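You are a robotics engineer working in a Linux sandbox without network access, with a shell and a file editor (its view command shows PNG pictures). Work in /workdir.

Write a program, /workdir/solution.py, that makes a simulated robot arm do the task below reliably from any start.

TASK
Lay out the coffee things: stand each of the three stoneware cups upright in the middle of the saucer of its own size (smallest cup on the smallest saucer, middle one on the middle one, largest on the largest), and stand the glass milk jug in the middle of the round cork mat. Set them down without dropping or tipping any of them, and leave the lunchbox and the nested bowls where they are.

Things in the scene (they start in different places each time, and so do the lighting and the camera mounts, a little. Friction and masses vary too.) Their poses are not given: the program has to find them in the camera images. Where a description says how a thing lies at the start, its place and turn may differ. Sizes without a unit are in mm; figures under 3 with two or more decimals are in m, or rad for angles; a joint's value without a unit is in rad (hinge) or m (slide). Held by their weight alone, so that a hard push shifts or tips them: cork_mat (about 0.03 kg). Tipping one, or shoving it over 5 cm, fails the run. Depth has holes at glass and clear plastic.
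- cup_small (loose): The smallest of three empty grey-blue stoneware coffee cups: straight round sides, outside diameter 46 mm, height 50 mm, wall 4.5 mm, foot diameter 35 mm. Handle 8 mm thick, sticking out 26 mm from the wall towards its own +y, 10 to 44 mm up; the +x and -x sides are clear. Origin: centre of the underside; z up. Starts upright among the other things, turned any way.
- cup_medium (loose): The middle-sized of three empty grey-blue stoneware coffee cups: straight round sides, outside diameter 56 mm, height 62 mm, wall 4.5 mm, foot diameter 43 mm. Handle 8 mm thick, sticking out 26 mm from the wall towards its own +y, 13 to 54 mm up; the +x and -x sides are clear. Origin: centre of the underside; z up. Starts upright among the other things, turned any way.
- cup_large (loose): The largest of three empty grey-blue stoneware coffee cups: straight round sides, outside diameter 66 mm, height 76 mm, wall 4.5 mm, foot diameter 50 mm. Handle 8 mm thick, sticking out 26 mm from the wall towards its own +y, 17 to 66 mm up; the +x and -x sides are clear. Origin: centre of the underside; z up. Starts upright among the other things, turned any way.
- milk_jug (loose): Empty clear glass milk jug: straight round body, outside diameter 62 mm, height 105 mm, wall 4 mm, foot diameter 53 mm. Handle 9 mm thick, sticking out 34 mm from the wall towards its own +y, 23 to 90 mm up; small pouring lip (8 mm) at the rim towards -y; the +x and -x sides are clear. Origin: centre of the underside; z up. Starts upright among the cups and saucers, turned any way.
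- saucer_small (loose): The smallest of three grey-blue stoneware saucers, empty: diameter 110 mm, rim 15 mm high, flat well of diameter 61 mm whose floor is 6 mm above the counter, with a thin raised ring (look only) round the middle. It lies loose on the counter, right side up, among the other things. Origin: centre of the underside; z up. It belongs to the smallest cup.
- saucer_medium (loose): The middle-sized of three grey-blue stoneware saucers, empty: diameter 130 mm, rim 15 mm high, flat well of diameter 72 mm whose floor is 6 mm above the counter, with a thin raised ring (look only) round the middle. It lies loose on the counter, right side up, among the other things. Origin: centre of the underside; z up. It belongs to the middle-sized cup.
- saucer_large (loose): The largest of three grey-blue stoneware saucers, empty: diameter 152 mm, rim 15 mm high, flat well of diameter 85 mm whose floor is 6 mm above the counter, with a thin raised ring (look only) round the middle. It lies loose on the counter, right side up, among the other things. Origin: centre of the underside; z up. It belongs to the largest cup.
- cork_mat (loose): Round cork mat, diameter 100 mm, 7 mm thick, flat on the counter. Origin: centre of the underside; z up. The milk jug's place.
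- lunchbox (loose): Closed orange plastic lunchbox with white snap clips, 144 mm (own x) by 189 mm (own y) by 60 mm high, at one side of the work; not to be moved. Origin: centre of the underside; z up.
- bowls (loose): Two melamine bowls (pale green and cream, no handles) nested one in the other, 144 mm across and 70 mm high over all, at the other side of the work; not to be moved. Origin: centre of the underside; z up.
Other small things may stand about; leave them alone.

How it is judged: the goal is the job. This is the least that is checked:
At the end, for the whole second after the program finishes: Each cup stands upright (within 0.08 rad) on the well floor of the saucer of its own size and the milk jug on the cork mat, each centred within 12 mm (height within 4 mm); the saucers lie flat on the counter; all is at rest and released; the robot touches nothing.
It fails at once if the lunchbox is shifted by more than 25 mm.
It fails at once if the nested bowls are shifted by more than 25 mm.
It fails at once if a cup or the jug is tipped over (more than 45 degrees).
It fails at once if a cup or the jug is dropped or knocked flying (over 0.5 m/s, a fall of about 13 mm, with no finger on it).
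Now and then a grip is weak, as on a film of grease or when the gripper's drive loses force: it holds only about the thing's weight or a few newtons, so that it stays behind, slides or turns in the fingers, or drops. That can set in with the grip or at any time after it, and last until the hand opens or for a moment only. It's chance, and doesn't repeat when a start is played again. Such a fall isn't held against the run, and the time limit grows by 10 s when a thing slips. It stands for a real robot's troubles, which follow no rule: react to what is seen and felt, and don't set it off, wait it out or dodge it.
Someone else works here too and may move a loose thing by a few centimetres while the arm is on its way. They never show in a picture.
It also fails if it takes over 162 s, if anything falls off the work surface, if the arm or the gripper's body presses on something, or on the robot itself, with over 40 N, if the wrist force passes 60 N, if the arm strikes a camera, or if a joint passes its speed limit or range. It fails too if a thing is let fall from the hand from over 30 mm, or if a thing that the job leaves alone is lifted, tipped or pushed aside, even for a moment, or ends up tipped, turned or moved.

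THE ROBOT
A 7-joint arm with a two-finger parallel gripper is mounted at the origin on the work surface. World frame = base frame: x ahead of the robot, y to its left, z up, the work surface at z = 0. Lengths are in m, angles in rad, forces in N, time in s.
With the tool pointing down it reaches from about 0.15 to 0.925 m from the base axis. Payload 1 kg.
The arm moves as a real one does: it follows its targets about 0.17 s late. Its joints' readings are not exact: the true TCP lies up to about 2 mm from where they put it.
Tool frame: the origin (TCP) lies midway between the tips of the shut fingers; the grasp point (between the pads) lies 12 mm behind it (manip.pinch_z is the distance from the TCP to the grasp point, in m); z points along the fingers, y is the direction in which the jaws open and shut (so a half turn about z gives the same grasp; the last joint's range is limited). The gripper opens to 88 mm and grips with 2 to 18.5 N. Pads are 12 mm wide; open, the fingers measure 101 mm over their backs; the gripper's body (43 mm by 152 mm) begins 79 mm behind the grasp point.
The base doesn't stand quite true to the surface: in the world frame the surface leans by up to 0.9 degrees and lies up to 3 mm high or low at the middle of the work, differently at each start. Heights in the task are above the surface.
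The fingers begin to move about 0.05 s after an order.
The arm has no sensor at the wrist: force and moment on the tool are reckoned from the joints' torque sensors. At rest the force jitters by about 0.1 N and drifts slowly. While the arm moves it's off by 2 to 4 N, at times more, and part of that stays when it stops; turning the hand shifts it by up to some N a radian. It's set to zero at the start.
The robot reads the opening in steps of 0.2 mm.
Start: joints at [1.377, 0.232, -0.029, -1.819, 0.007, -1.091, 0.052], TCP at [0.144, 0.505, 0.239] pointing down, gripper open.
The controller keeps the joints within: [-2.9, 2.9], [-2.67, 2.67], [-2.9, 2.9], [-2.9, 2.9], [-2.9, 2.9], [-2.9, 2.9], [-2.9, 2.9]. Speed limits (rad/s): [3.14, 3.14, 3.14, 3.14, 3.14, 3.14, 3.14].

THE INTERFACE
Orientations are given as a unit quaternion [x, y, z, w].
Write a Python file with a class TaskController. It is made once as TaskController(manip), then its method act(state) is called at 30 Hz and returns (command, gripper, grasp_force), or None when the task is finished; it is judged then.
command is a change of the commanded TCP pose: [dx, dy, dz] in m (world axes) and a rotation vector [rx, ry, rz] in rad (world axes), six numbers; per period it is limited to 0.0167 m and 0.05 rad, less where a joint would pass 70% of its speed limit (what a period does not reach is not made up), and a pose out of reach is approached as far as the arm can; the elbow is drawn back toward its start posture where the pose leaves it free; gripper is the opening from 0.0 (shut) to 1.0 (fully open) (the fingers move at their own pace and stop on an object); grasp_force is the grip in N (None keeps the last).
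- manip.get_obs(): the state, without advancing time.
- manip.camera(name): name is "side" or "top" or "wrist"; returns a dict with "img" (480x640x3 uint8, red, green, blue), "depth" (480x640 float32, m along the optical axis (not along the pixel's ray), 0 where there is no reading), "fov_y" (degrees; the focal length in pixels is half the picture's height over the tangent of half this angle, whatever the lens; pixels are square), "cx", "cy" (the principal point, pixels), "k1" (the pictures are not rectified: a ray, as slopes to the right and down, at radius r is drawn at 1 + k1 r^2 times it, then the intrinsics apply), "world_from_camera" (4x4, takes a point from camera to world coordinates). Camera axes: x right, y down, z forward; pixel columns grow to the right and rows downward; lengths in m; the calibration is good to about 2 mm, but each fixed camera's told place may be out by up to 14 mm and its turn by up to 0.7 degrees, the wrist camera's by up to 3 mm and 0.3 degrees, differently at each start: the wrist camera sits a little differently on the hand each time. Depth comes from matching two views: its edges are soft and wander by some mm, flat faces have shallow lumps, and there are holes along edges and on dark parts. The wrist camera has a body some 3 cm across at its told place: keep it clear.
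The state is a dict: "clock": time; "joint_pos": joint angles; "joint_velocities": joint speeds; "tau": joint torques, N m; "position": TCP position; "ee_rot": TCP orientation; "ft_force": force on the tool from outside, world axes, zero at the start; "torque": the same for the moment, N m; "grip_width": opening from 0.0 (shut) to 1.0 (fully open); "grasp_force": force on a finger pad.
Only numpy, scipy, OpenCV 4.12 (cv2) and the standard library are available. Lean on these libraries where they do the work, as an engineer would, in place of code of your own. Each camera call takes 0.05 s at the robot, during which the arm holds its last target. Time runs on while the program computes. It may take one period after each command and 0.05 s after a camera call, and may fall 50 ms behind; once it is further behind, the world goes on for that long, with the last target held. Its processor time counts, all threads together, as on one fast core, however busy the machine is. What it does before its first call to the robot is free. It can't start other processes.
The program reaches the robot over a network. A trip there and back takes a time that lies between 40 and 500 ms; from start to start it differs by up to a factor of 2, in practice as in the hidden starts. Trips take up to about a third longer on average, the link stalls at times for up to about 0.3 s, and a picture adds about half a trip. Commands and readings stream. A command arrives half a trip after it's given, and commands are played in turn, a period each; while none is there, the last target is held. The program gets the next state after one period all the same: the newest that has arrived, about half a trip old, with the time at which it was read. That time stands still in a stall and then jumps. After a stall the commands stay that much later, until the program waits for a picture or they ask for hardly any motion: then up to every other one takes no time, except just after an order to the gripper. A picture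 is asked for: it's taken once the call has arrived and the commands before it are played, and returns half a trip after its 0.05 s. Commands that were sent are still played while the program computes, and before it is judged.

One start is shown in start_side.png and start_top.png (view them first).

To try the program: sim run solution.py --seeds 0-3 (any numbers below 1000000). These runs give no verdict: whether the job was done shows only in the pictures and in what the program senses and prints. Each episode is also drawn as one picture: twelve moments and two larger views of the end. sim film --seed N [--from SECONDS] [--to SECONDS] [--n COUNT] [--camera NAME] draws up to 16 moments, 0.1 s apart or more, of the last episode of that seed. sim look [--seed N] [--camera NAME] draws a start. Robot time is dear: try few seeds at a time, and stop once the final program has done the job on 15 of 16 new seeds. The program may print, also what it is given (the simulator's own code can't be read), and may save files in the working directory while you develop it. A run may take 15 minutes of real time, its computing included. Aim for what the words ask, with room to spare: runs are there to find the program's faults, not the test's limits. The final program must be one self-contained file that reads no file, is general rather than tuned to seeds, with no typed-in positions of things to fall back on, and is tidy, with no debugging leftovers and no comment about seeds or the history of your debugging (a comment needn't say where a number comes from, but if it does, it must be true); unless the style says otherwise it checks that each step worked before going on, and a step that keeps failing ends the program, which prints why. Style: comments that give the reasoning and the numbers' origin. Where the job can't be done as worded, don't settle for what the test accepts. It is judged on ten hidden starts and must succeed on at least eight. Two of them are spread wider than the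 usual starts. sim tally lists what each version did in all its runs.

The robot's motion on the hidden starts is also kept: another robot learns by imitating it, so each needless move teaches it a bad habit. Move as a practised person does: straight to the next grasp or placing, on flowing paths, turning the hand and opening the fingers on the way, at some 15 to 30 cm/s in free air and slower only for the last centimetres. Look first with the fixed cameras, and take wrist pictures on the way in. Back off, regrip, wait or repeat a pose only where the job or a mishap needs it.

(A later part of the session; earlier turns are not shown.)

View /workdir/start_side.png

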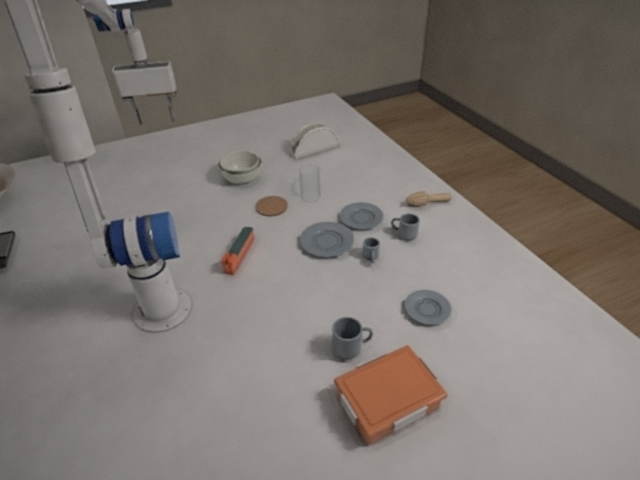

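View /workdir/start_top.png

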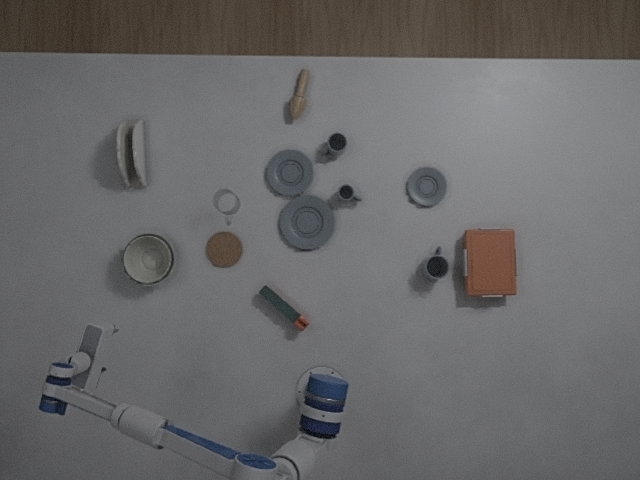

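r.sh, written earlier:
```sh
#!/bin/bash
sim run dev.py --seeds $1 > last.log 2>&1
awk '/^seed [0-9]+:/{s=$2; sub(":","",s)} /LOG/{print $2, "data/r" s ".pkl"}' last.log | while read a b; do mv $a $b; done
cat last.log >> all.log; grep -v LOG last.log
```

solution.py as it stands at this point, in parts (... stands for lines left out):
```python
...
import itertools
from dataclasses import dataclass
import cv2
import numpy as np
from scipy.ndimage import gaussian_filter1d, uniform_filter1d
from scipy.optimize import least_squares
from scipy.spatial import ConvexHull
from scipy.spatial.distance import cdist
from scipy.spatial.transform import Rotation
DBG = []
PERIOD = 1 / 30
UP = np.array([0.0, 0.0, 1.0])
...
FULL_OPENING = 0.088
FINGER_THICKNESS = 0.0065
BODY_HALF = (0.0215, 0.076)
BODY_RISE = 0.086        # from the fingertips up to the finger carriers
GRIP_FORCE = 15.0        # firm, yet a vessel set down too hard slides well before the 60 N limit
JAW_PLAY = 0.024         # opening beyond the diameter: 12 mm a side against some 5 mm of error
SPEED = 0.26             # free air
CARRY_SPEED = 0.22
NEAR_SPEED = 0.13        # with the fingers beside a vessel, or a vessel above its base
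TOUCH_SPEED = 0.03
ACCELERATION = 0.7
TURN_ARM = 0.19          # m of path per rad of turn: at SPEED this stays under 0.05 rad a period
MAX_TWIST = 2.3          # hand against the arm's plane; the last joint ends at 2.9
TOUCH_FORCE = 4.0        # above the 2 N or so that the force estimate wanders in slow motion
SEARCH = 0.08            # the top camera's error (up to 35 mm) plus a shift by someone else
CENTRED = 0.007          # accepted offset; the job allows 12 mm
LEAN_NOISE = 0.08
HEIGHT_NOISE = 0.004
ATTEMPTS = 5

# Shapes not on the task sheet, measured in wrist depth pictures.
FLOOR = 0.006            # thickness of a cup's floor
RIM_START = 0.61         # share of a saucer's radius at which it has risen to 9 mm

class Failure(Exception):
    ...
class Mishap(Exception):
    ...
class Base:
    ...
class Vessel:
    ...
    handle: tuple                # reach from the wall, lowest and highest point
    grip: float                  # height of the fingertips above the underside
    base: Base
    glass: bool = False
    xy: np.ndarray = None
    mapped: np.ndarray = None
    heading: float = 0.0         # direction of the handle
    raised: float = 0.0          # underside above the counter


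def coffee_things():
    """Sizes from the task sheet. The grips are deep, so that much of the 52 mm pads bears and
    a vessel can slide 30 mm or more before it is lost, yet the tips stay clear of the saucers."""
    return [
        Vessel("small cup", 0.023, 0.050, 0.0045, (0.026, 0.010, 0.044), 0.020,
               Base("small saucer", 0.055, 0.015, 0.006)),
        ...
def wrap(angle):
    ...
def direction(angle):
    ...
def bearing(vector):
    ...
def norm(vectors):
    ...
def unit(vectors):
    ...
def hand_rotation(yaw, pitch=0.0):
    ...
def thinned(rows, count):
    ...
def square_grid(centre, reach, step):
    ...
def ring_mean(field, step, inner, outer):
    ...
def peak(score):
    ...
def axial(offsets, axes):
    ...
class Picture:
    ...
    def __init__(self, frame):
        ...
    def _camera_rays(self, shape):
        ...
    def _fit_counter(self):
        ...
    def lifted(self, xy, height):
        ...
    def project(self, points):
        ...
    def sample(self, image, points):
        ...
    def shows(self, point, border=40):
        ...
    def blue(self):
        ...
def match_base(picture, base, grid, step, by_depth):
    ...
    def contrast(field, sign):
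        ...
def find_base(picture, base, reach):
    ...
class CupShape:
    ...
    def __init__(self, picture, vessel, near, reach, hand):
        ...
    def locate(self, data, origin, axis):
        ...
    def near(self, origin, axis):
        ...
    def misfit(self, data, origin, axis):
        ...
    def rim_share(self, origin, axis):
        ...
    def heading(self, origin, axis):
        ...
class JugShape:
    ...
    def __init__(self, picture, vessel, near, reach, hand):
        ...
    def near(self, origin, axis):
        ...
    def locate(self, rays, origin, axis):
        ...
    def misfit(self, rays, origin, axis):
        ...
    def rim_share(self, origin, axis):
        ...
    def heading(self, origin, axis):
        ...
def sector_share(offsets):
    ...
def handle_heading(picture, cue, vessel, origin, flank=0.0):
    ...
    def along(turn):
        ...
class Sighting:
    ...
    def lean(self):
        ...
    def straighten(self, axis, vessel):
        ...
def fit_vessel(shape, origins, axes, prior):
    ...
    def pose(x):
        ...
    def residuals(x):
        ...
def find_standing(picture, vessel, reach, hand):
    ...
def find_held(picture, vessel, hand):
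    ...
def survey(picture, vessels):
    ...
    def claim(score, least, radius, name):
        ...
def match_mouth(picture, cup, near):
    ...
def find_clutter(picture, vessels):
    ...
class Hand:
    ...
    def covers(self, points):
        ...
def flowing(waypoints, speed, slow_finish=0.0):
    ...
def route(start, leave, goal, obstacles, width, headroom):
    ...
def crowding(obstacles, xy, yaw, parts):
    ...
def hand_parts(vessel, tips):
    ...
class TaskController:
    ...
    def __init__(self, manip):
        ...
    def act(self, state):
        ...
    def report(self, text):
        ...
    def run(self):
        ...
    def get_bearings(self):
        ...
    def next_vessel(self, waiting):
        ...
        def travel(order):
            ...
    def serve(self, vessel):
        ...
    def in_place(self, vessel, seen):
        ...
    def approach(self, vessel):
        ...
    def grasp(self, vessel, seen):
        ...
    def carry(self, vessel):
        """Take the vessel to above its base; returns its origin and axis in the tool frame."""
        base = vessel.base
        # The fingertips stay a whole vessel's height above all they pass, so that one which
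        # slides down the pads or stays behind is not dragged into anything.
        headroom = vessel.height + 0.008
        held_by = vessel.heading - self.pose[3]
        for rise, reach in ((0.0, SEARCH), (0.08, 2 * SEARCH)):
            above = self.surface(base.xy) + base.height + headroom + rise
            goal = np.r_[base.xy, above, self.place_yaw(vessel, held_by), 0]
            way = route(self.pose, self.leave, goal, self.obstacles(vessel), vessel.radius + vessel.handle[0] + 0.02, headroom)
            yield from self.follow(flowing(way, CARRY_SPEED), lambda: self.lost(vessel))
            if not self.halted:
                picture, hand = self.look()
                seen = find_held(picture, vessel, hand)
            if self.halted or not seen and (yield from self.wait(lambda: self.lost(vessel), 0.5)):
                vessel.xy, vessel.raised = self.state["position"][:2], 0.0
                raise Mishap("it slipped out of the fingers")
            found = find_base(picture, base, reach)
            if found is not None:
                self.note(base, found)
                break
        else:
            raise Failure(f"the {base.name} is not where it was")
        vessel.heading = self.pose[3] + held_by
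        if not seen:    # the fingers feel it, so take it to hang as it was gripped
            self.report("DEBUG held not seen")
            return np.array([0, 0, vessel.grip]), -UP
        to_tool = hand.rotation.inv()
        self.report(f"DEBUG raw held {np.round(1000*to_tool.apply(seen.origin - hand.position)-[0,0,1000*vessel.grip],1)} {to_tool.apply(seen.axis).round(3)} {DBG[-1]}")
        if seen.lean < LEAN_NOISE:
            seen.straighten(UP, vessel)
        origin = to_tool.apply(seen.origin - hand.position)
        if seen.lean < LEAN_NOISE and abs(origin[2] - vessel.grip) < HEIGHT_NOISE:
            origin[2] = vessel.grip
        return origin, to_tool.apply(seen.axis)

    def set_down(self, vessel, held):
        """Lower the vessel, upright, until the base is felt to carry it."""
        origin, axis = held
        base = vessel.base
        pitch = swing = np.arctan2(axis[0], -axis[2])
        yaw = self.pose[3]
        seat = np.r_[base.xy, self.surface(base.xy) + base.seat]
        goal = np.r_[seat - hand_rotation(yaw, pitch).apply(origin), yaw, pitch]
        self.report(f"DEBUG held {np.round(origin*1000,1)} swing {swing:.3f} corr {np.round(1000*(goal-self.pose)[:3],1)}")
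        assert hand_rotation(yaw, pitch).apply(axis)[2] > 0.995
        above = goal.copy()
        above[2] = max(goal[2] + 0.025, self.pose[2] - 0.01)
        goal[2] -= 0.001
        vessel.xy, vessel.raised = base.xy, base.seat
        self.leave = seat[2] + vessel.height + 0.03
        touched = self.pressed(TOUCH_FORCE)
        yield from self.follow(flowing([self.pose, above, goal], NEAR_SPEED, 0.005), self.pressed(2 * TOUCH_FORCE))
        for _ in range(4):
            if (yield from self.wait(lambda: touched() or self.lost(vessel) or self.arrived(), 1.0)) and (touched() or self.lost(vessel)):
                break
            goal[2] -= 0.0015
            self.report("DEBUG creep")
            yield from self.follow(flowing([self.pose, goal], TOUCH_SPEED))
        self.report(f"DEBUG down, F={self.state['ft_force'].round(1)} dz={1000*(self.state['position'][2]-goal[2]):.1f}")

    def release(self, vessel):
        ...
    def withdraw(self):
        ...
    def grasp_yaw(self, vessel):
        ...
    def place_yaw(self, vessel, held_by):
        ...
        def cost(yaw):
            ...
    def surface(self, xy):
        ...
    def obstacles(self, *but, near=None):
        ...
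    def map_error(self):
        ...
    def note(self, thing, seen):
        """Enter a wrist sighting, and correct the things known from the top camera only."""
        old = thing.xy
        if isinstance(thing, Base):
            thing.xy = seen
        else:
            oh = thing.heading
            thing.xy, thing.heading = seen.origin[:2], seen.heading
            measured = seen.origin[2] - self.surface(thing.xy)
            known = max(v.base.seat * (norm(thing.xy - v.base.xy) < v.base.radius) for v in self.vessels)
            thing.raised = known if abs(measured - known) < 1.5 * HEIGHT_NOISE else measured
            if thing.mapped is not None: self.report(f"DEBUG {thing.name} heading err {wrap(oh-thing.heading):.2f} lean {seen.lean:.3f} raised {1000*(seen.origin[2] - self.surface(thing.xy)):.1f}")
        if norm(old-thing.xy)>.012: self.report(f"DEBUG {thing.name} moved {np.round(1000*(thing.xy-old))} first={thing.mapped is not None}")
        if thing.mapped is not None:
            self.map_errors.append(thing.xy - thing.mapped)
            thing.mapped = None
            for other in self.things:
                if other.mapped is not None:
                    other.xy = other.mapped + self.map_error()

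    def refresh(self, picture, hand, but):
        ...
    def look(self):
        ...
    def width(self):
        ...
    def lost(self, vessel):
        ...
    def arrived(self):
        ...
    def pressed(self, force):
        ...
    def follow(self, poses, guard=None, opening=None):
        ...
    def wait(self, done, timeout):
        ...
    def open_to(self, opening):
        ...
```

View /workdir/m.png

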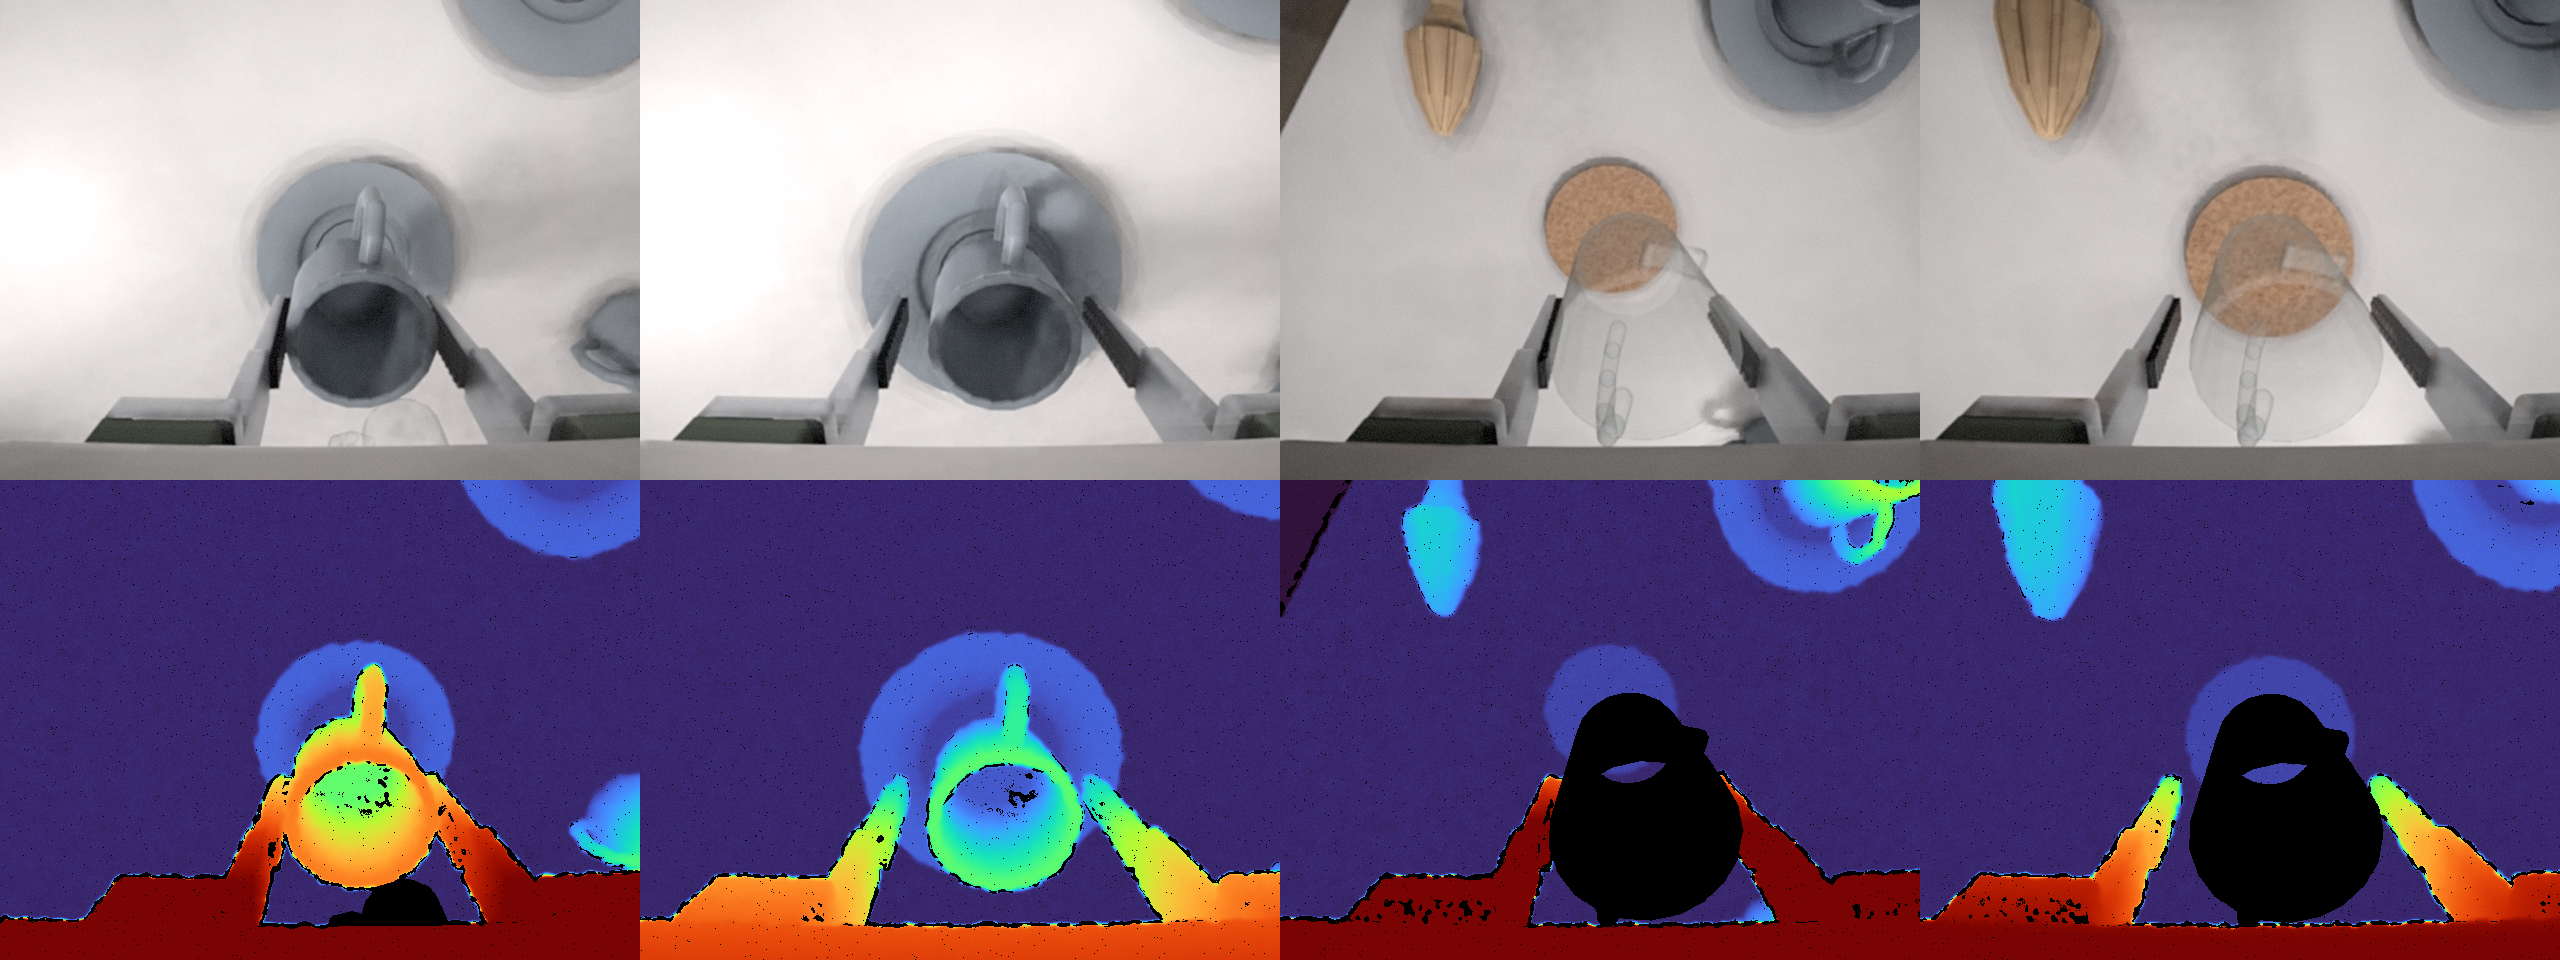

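```bash
cd /workdir; cat > t3.py <<'E'
import pickle,cv2,numpy as np
from solution import *
for s in range(12):
    d=pickle.load(open(f'data/s{s}.pkl','rb')); P=Picture(d['wrist']); o=d['obs']
    Q=(P.points[P.valid]-o['position'])@Rotation.from_quat(o['ee_rot']).as_matrix(); Q*=1000
    k=(Q[:,2]>-45)&(Q[:,2]<-15)&(abs(abs(Q[:,1])-45)<12)&(abs(Q[:,0])<15); q=Q[k]
    xf=np.percentile(q[:,0],95)
    m=(q[:,0]<xf-3)&(q[:,0]>xf-9)
    l,r=np.median(q[m&(q[:,1]<0),1]),np.median(q[m&(q[:,1]>0),1])
    print(s,f'gap {r-l:.2f} mid {(r+l)/2:.2f} front {xf:.2f} plane@cam {1000*P.lifted(P.eye[:2],0)[2]:.1f} mid {1000*P.lifted(np.array([.5,0]),0)[2]:.1f}', 'bar depth', np.median(d['wrist']['depth'][460:475,250:400]).round(4), np.median(d['wrist']['depth'][410:440,60:140]).round(4))
E
python3 t3.py
```

```text
0 gap 88.19 mid 2.44 front 5.36 plane@cam 9.6 mid 4.8 bar depth 0.056 0.0675
1 gap 87.43 mid -0.53 front 6.50 plane@cam 9.2 mid 6.9 bar depth 0.0548 0.0661
2 gap 88.93 mid 1.82 front 4.44 plane@cam 3.7 mid 1.4 bar depth 0.057 0.0682
3 gap 88.64 mid 1.52 front 6.89 plane@cam -2.6 mid 1.4 bar depth 0.054 0.0651
4 gap 88.36 mid 1.68 front 7.39 plane@cam 1.7 mid 1.9 bar depth 0.0535 0.061
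5 gap 88.34 mid 2.15 front 9.18 plane@cam 6.5 mid 0.7 bar depth 0.0519 0.0591
6 gap 88.23 mid 2.37 front 6.80 plane@cam 9.6 mid 6.0 bar depth 0.0544 0.0652
7 gap 88.05 mid 0.74 front 6.91 plane@cam 8.4 mid 7.5 bar depth 0.054 0.0654
8 gap 87.98 mid 0.28 front 6.49 plane@cam 5.0 mid 7.2 bar depth 0.0546 0.0653
9 gap 89.24 mid 2.85 front 6.41 plane@cam -1.4 mid -1.2 bar depth 0.0548 0.0661
10 gap 87.86 mid -0.43 front 5.41 plane@cam 8.5 mid 2.0 bar depth 0.056 0.0675
11 gap 88.16 mid 2.27 front 4.83 plane@cam -6.1 mid 2.9 bar depth 0.0567 0.0682
```

```bash
cd /workdir; python3 - <<'E'
s=open('solution.py').read()
def rep(a,b):
    global s
    assert s.count(a)==1,a
    s=s.replace(a,b)
rep("HEIGHT_NOISE = 0.004","HEIGHT_NOISE = 0.005")
rep("thing.raised = known if abs(measured - known) < 1.5 * HEIGHT_NOISE else measured","thing.raised = known if abs(measured - known) < 0.015 else measured\n            thing.seen_low = thing.raised - measured")
rep("    raised: float = 0.0          # underside above the counter\n","    raised: float = 0.0          # underside above the counter\n    seen_low: float = 0.0        # by how much its last sighting sank into what it stood on\n")
rep("        origin = to_tool.apply(seen.origin - hand.position)\n","        origin = to_tool.apply(seen.origin + vessel.seen_low * UP - hand.position)\n")
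a=s.index("        for _ in range(4):\n            if (yield"); b=s.index('        self.report(f"DEBUG down')
s=s[:a]+'''        yield from self.wait(lambda: touched() or self.lost(vessel) or self.arrived(), 1.0)
        # Not there yet: creep on at 7 mm/s, slowly enough for the late news of the touch.
        if not touched(): self.report("DEBUG creep")
        creep = np.linspace(self.pose, self.pose - [0, 0, 0.010, 0, 0], 43)
        yield from self.follow(creep, lambda: touched() or self.lost(vessel))
'''+s[b:]
open('solution.py','w').write(s)
E
./r.sh 2-9 | grep -vE "heading err -?0.[01].* lean 0.000|DEBUG held \[|drawn|printed" | sed 's/np.float64//;s/array//' | cut -c1-150
```

```text
seed 2: ran (30.67 s, 0.29 s of it while the program computed)
  peaks (forces smoothed over 0.04 s; joint_speed as a share of its limit): {'wrist_N': 21.18, 'joint_speed': 0.38}; upsets: ['cup_small was moved 19 
       3.0 s  DEBUG large cup moved [-17.  -8.] first=True
       6.2 s  DEBUG raw held [3.4 1.9 0.4] [ 0.001  0.    -1.   ] ('large cup', ([-0.001, -0.002,  1.   ]), (0.92))
       7.7 s  DEBUG down, F=[-1.8 -1.9  2.3] dz=1.9
       7.9 s  large cup stands 1.8 mm off centre, leaning 0.00 rad DEBUG True 6.0 (([ 0.   , -0.005,  1.   ]), (1.0))
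      13.5 s  DEBUG raw held [1.2 1.6 3. ] [ 0.018  0.001 -1.   ] ('medium cup', ([0.016, 0.011, 1.   ]), (0.88))
      14.8 s  DEBUG down, F=[-3.5 -1.  14.9] dz=4.2
      15.0 s  medium cup stands 1.9 mm off centre, leaning 0.00 rad DEBUG True 5.9 (([-0.001, -0.011,  1.   ]), (1.0))
      16.9 s  DEBUG small cup moved [ 16. -10.] first=True
      19.9 s  DEBUG raw held [0.7 2.1 1. ] [-0.011  0.    -1.   ] ('small cup', ([-0.012, -0.001,  1.   ]), (0.83))
      21.4 s  DEBUG down, F=[-1.1 -0.6  3. ] dz=2.3
      21.6 s  small cup stands 2.1 mm off centre, leaning 0.00 rad DEBUG True 6.0 (([-0.002, -0.002,  1.   ]), (1.0))
      26.4 s  DEBUG raw held [-0.   1.7  1.7] [ 0.01   0.004 -1.   ] ('jug', ([ 0.008, -0.008,  1.   ]), (0.96))
      27.8 s  DEBUG down, F=[-1.8 -0.   1.9] dz=2.4
      28.0 s  jug stands 1.3 mm off centre, leaning 0.00 rad DEBUG True 6.2 (([ 0.006, -0.011,  1.   ]), (0.96))
      29.2 s  all four things are in place
seed 3: ran (32.67 s, 0.33 s of it while the program computed)
  peaks (forces smoothed over 0.04 s; joint_speed as a share of its limit): {'wrist_N': 14.74, 'joint_speed': 0.34}; upsets: ['cup_small was moved 25 
       2.4 s  DEBUG jug heading err -3.14 lean 0.000 raised -3.1
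       7.6 s  DEBUG raw held [-0.1  2.2  1.7] [ 0.004 -0.009 -1.   ] ('jug', ([-0.004,  0.01 ,  1.   ]), (0.83))
       8.9 s  DEBUG down, F=[-1.6  0.4  1.3] dz=1.8
       9.1 s  jug stands 1.5 mm off centre, leaning 0.00 rad DEBUG True 5.7 (([-0.01, -0.  ,  1.  ]), (0.88))
      15.7 s  DEBUG raw held [0.9 1.4 0.2] [-0.021  0.002 -1.   ] ('large cup', ([-0.014, -0.013,  1.   ]), (0.83))
      16.9 s  DEBUG creep
      17.2 s  DEBUG down, F=[-1.6 -0.5  2.4] dz=1.3
      17.4 s  large cup stands 1.3 mm off centre, leaning 0.00 rad DEBUG True 6.0 (([-0.011, -0.006,  1.   ]), (1.0))
      22.3 s  DEBUG raw held [1.  1.6 0.3] [-0.01  -0.004 -1.   ] ('medium cup', ([-0.004, -0.008,  1.   ]), (0.88))
      23.5 s  DEBUG creep
      23.5 s  DEBUG down, F=[-1.3 -0.2  6.7] dz=1.3
      23.7 s  medium cup stands 0.3 mm off centre, leaning 0.00 rad DEBUG True 5.9 (([-0.007, -0.004,  1.   ]), (1.0))
      25.4 s  DEBUG small cup moved [-13.  20.] first=True
      28.9 s  DEBUG raw held [1.2 1.8 0.5] [-0.026 -0.001 -1.   ] ('small cup', ([-0.016, -0.019,  1.   ]), (0.83))
      30.1 s  DEBUG down, F=[ 0.1 -1.   4.7] dz=1.5
      30.3 s  small cup stands 1.5 mm off centre, leaning 0.00 rad DEBUG True 5.9 (([-0.016, -0.012,  1.   ]), (1.0))
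      31.2 s  all four things are in place
seed 4: ran (32.58 s, 0.18 s of it while the program computed)
  peaks (forces smoothed over 0.04 s; joint_speed as a share of its limit): {'wrist_N': 14.45, 'joint_speed': 0.33}
       5.6 s  DEBUG raw held [-0.2  1.3  0.6] [ 0.004  0.003 -1.   ] ('large cup', ([0.005, 0.003, 1.   ]), (0.92))
       7.2 s  DEBUG down, F=[0.1 0.1 8.2] dz=1.8
       7.4 s  large cup stands 0.9 mm off centre, leaning 0.00 rad DEBUG True 6.0 (([0.013, 0.004, 1.   ]), (1.0))
      12.5 s  DEBUG raw held [0.2 1.2 0.4] [-0.009  0.003 -1.   ] ('medium cup', ([-0.001, -0.009,  1.   ]), (0.88))
      13.8 s  DEBUG down, F=[1.  2.4 2.4] dz=1.8
      14.0 s  medium cup stands 1.3 mm off centre, leaning 0.00 rad DEBUG True 6.1 (([ 0.009, -0.003,  1.   ]), (1.0))
      21.0 s  DEBUG raw held [-1.4  1.   2.5] [ 0.008  0.007 -1.   ] ('jug', ([0.01 , 0.002, 1.   ]), (0.79))
      22.6 s  DEBUG down, F=[-0.   1.   1.6] dz=2.0
      22.8 s  jug stands 1.2 mm off centre, leaning 0.00 rad DEBUG True 5.3 (([0.016, 0.008, 1.   ]), (0.79))
      28.6 s  DEBUG raw held [-0.   1.5  0.3] [-0.007  0.001 -1.   ] ('small cup', ([ 0.003, -0.006,  1.   ]), (0.75))
      29.9 s  DEBUG down, F=[ 0.5 -0.6  4.1] dz=1.6
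      30.1 s  small cup stands 1.0 mm off centre, leaning 0.00 rad DEBUG True 5.9 (([0.02 , 0.004, 1.   ]), (1.0))
      31.1 s  all four things are in place
seed 5: ran (31.57 s, 0.41 s of it while the program computed)
  peaks (forces smoothed over 0.04 s; joint_speed as a share of its limit): {'wrist_N': 9.31, 'joint_speed': 0.4}
       6.4 s  DEBUG raw held [1.4 2.2 0.7] [-0.006  0.002 -1.   ] ('large cup', ([-0.004, -0.004,  1.   ]), (0.88))
       7.8 s  DEBUG down, F=[-0.6 -1.3  6.2] dz=1.5
       8.0 s  large cup stands 0.6 mm off centre, leaning 0.00 rad DEBUG True 5.9 (([-0.002, -0.011,  1.   ]), (1.0))
      14.2 s  DEBUG raw held [1.6 2.3 0.6] [-0.027  0.001 -1.   ] ('small cup', ([-0.018, -0.018,  1.   ]), (0.83))
      15.5 s  DEBUG down, F=[0.8 0.6 3. ] dz=1.7
      15.7 s  small cup stands 0.6 mm off centre, leaning 0.00 rad DEBUG True 5.7 (([-0.  , -0.02,  1.  ]), (1.0))
      20.8 s  DEBUG raw held [-0.1  2.1  2.8] [-0.011  0.002 -1.   ] ('jug', ([-0.003, -0.011,  1.   ]), (0.79))
      22.1 s  DEBUG down, F=[0.9 0.2 3.1] dz=1.7
      22.3 s  jug stands 0.9 mm off centre, leaning 0.00 rad DEBUG True 4.8 (([ 0.01, -0.01,  1.  ]), (0.75))
      27.5 s  DEBUG raw held [0.4 2.4 0.6] [-0.019  0.001 -1.   ] ('medium cup', ([-0.007, -0.017,  1.   ]), (0.88))
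      28.8 s  DEBUG down, F=[-0.8 -0.1  4.9] dz=1.5
      29.0 s  medium cup stands 1.8 mm off centre, leaning 0.00 rad DEBUG True 5.9 (([-0.   , -0.016,  1.   ]), (1.0))
      30.1 s  all four things are in place
seed 6: ran (34.37 s, 0.44 s of it while the program computed)
  peaks (forces smoothed over 0.04 s; joint_speed as a share of its limit): {'wrist_N': 9.01, 'joint_speed': 0.43}
       8.2 s  DEBUG raw held [-0.1  2.2  1. ] [-0.011  0.004 -1.   ] ('large cup', ([ 0.005, -0.011,  1.   ]), (0.88))
       9.5 s  DEBUG down, F=[-1.9 -0.7  6. ] dz=2.3
       9.7 s  large cup stands 1.3 mm off centre, leaning 0.00 rad DEBUG True 5.9 (([ 0.015, -0.002,  1.   ]), (1.0))
      14.8 s  DEBUG raw held [0.2 2.2 1.1] [-0.006  0.002 -1.   ] ('small cup', ([-0.002, -0.007,  1.   ]), (0.83))
      16.1 s  DEBUG down, F=[-1.8 -0.1  4.3] dz=2.2
      16.3 s  small cup stands 2.0 mm off centre, leaning 0.00 rad DEBUG True 5.8 (([ 0.018, -0.003,  1.   ]), (1.0))
      18.8 s  DEBUG jug heading err 2.98 lean 0.000 raised -2.0
      22.6 s  DEBUG raw held [1.2 2.8 1.8] [-0.004 -0.006 -1.   ] ('jug', ([-0.001,  0.008,  1.   ]), (0.92))
      24.1 s  DEBUG down, F=[ 0.4 -3.7  1.5] dz=2.2
      24.2 s  jug stands 0.4 mm off centre, leaning 0.00 rad DEBUG True 6.1 (([0.01 , 0.015, 1.   ]), (0.92))
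      30.3 s  DEBUG raw held [0.6 2.6 1.3] [ 0.008 -0.    -1.   ] ('medium cup', ([ 0.008, -0.003,  1.   ]), (0.88))
      31.6 s  DEBUG down, F=[-1.4 -3.4  5. ] dz=2.4
      31.8 s  medium cup stands 1.0 mm off centre, leaning 0.00 rad DEBUG True 5.9 (([ 0.017, -0.002,  1.   ]), (1.0))
      32.9 s  all four things are in place
seed 7: ran (33.12 s, 0.53 s of it while the program computed)
  peaks (forces smoothed over 0.04 s; joint_speed as a share of its limit): {'wrist_N': 15.29, 'joint_speed': 0.32}
       7.1 s  DEBUG raw held [0.9 0.7 1.2] [-0.019 -0.001 -1.   ] ('small cup', ([-0.003, -0.018,  1.   ]), (0.79))
       8.3 s  DEBUG down, F=[-2.1 -1.3  5.9] dz=1.9
       8.5 s  small cup stands 2.1 mm off centre, leaning 0.00 rad DEBUG True 5.7 (([-0.002, -0.018,  1.   ]), (1.0))
      13.0 s  DEBUG raw held [0.8 0.6 1.1] [-0.016 -0.001 -1.   ] ('medium cup', ([-0.004, -0.015,  1.   ]), (0.83))
      14.4 s  DEBUG down, F=[-1.8 -0.7  3.6] dz=2.0
      14.6 s  medium cup stands 1.4 mm off centre, leaning 0.00 rad DEBUG True 5.8 (([-0.003, -0.013,  1.   ]), (1.0))
      21.9 s  DEBUG raw held [0.8 0.6 3. ] [-0.005 -0.001 -1.   ] ('jug', ([-0.002, -0.003,  1.   ]), (0.96))
      23.8 s  DEBUG down, F=[ 0.6 -0.8  4.5] dz=2.0
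      24.0 s  jug stands 0.9 mm off centre, leaning 0.00 rad DEBUG True 4.9 (([-0.   , -0.009,  1.   ]), (0.92))
      29.1 s  DEBUG raw held [1.2 0.4 1.2] [-0.019  0.001 -1.   ] ('large cup', ([-0.007, -0.017,  1.   ]), (0.96))
      30.4 s  DEBUG down, F=[-1.2  0.1  6. ] dz=1.9
      30.6 s  large cup stands 1.7 mm off centre, leaning 0.00 rad DEBUG True 5.7 (([-0.005, -0.015,  1.   ]), (1.0))
      31.7 s  all four things are in place
seed 8: ran (31.9 s, 0.38 s of it while the program computed)
  peaks (forces smoothed over 0.04 s; joint_speed as a share of its limit): {'wrist_N': 12.6, 'joint_speed': 0.37}; upsets: ['cup_small was moved 16 m
       2.5 s  DEBUG jug heading err -3.14 lean 0.000 raised -5.5
       6.5 s  DEBUG raw held [-0.7  0.6  5.3] [ 0.003 -0.001 -1.   ] ('jug', ([0.002, 0.004, 1.   ]), (0.88))
       7.7 s  DEBUG down, F=[-1.5  1.1  3.8] dz=2.5
       7.9 s  jug stands 1.1 mm off centre, leaning 0.00 rad DEBUG True 3.8 (([0.006, 0.002, 1.   ]), (0.88))
      13.9 s  DEBUG raw held [0.3 0.3 2.2] [ 0.002  0.    -1.   ] ('large cup', ([0.003, 0.001, 1.   ]), (0.88))
      15.2 s  DEBUG down, F=[-2.1  3.3  3.1] dz=2.6
      15.4 s  large cup stands 2.0 mm off centre, leaning 0.00 rad DEBUG True 5.6 (([0.003, 0.002, 1.   ]), (1.0))
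      17.6 s  DEBUG small cup moved [11. 15.] first=True
      21.8 s  DEBUG raw held [0.8 0.8 2. ] [-0.006 -0.002 -1.   ] ('small cup', ([-0.002,  0.007,  1.   ]), (0.83))
      22.9 s  DEBUG down, F=[0.6 6.2 5.5] dz=2.3
      23.1 s  small cup stands 0.5 mm off centre, leaning 0.00 rad DEBUG True 5.4 (([0.012, 0.007, 1.   ]), (1.0))
      28.1 s  DEBUG raw held [1.3 0.3 2. ] [ 0.002 -0.002 -1.   ] ('medium cup', ([ 0.003, -0.001,  1.   ]), (0.88))
      29.3 s  DEBUG down, F=[-0.6  7.2  8.9] dz=2.0
      29.5 s  medium cup stands 2.0 mm off centre, leaning 0.00 rad DEBUG True 5.5 (([0.013, 0.004, 1.   ]), (1.0))
      30.5 s  all four things are in place
seed 9: ran (34.28 s, 0.57 s of it while the program computed)
  peaks (forces smoothed over 0.04 s; joint_speed as a share of its limit): {'wrist_N': 11.99, 'joint_speed': 0.25}; upsets: ['cup_small was moved 22 
       3.1 s  DEBUG large cup moved [-16. -10.] first=True
       8.0 s  DEBUG raw held [0.5 3.  0.2] [ 0.007 -0.001 -1.   ] ('large cup', ([0.008, 0.003, 1.   ]), (0.88))
       9.5 s  DEBUG down, F=[-1.6 -1.   3.7] dz=1.9
       9.7 s  large cup stands 2.6 mm off centre, leaning 0.00 rad DEBUG True 6.2 (([ 0.005, -0.001,  1.   ]), (1.0))
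      14.6 s  DEBUG raw held [ 0.1  2.9 -0.1] [ 0.002  0.001 -1.   ] ('medium cup', ([0.001, 0.001, 1.   ]), (0.88))
      16.1 s  DEBUG down, F=[-2.  -1.2  1.8] dz=1.5
      16.3 s  medium cup stands 1.2 mm off centre, leaning 0.00 rad DEBUG True 6.2 (([0.006, 0.002, 1.   ]), (1.0))
      18.4 s  DEBUG jug heading err -3.09 lean 0.000 raised -1.1
      22.0 s  DEBUG raw held [-1.3  2.3 -0. ] [ 0.011  0.004 -1.   ] ('jug', ([0.011, 0.006, 1.   ]), (0.92))
      23.5 s  DEBUG down, F=[-0.8 -0.   0.8] dz=1.5
      23.7 s  jug stands 1.7 mm off centre, leaning 0.00 rad DEBUG True 6.8 (([0.013, 0.004, 1.   ]), (0.92))
      25.6 s  DEBUG small cup moved [-20. -11.] first=True
      30.0 s  DEBUG raw held [ 0.8  2.8 -0.2] [-0.016  0.002 -1.   ] ('small cup', ([-0.007, -0.015,  1.   ]), (0.83))
      31.4 s  DEBUG down, F=[-2.3 -0.1  2.9] dz=1.4
      31.6 s  small cup stands 1.3 mm off centre, leaning 0.00 rad DEBUG True 6.1 (([ 0.003, -0.006,  1.   ]), (1.0))
      32.8 s  all four things are in place
8 run
```

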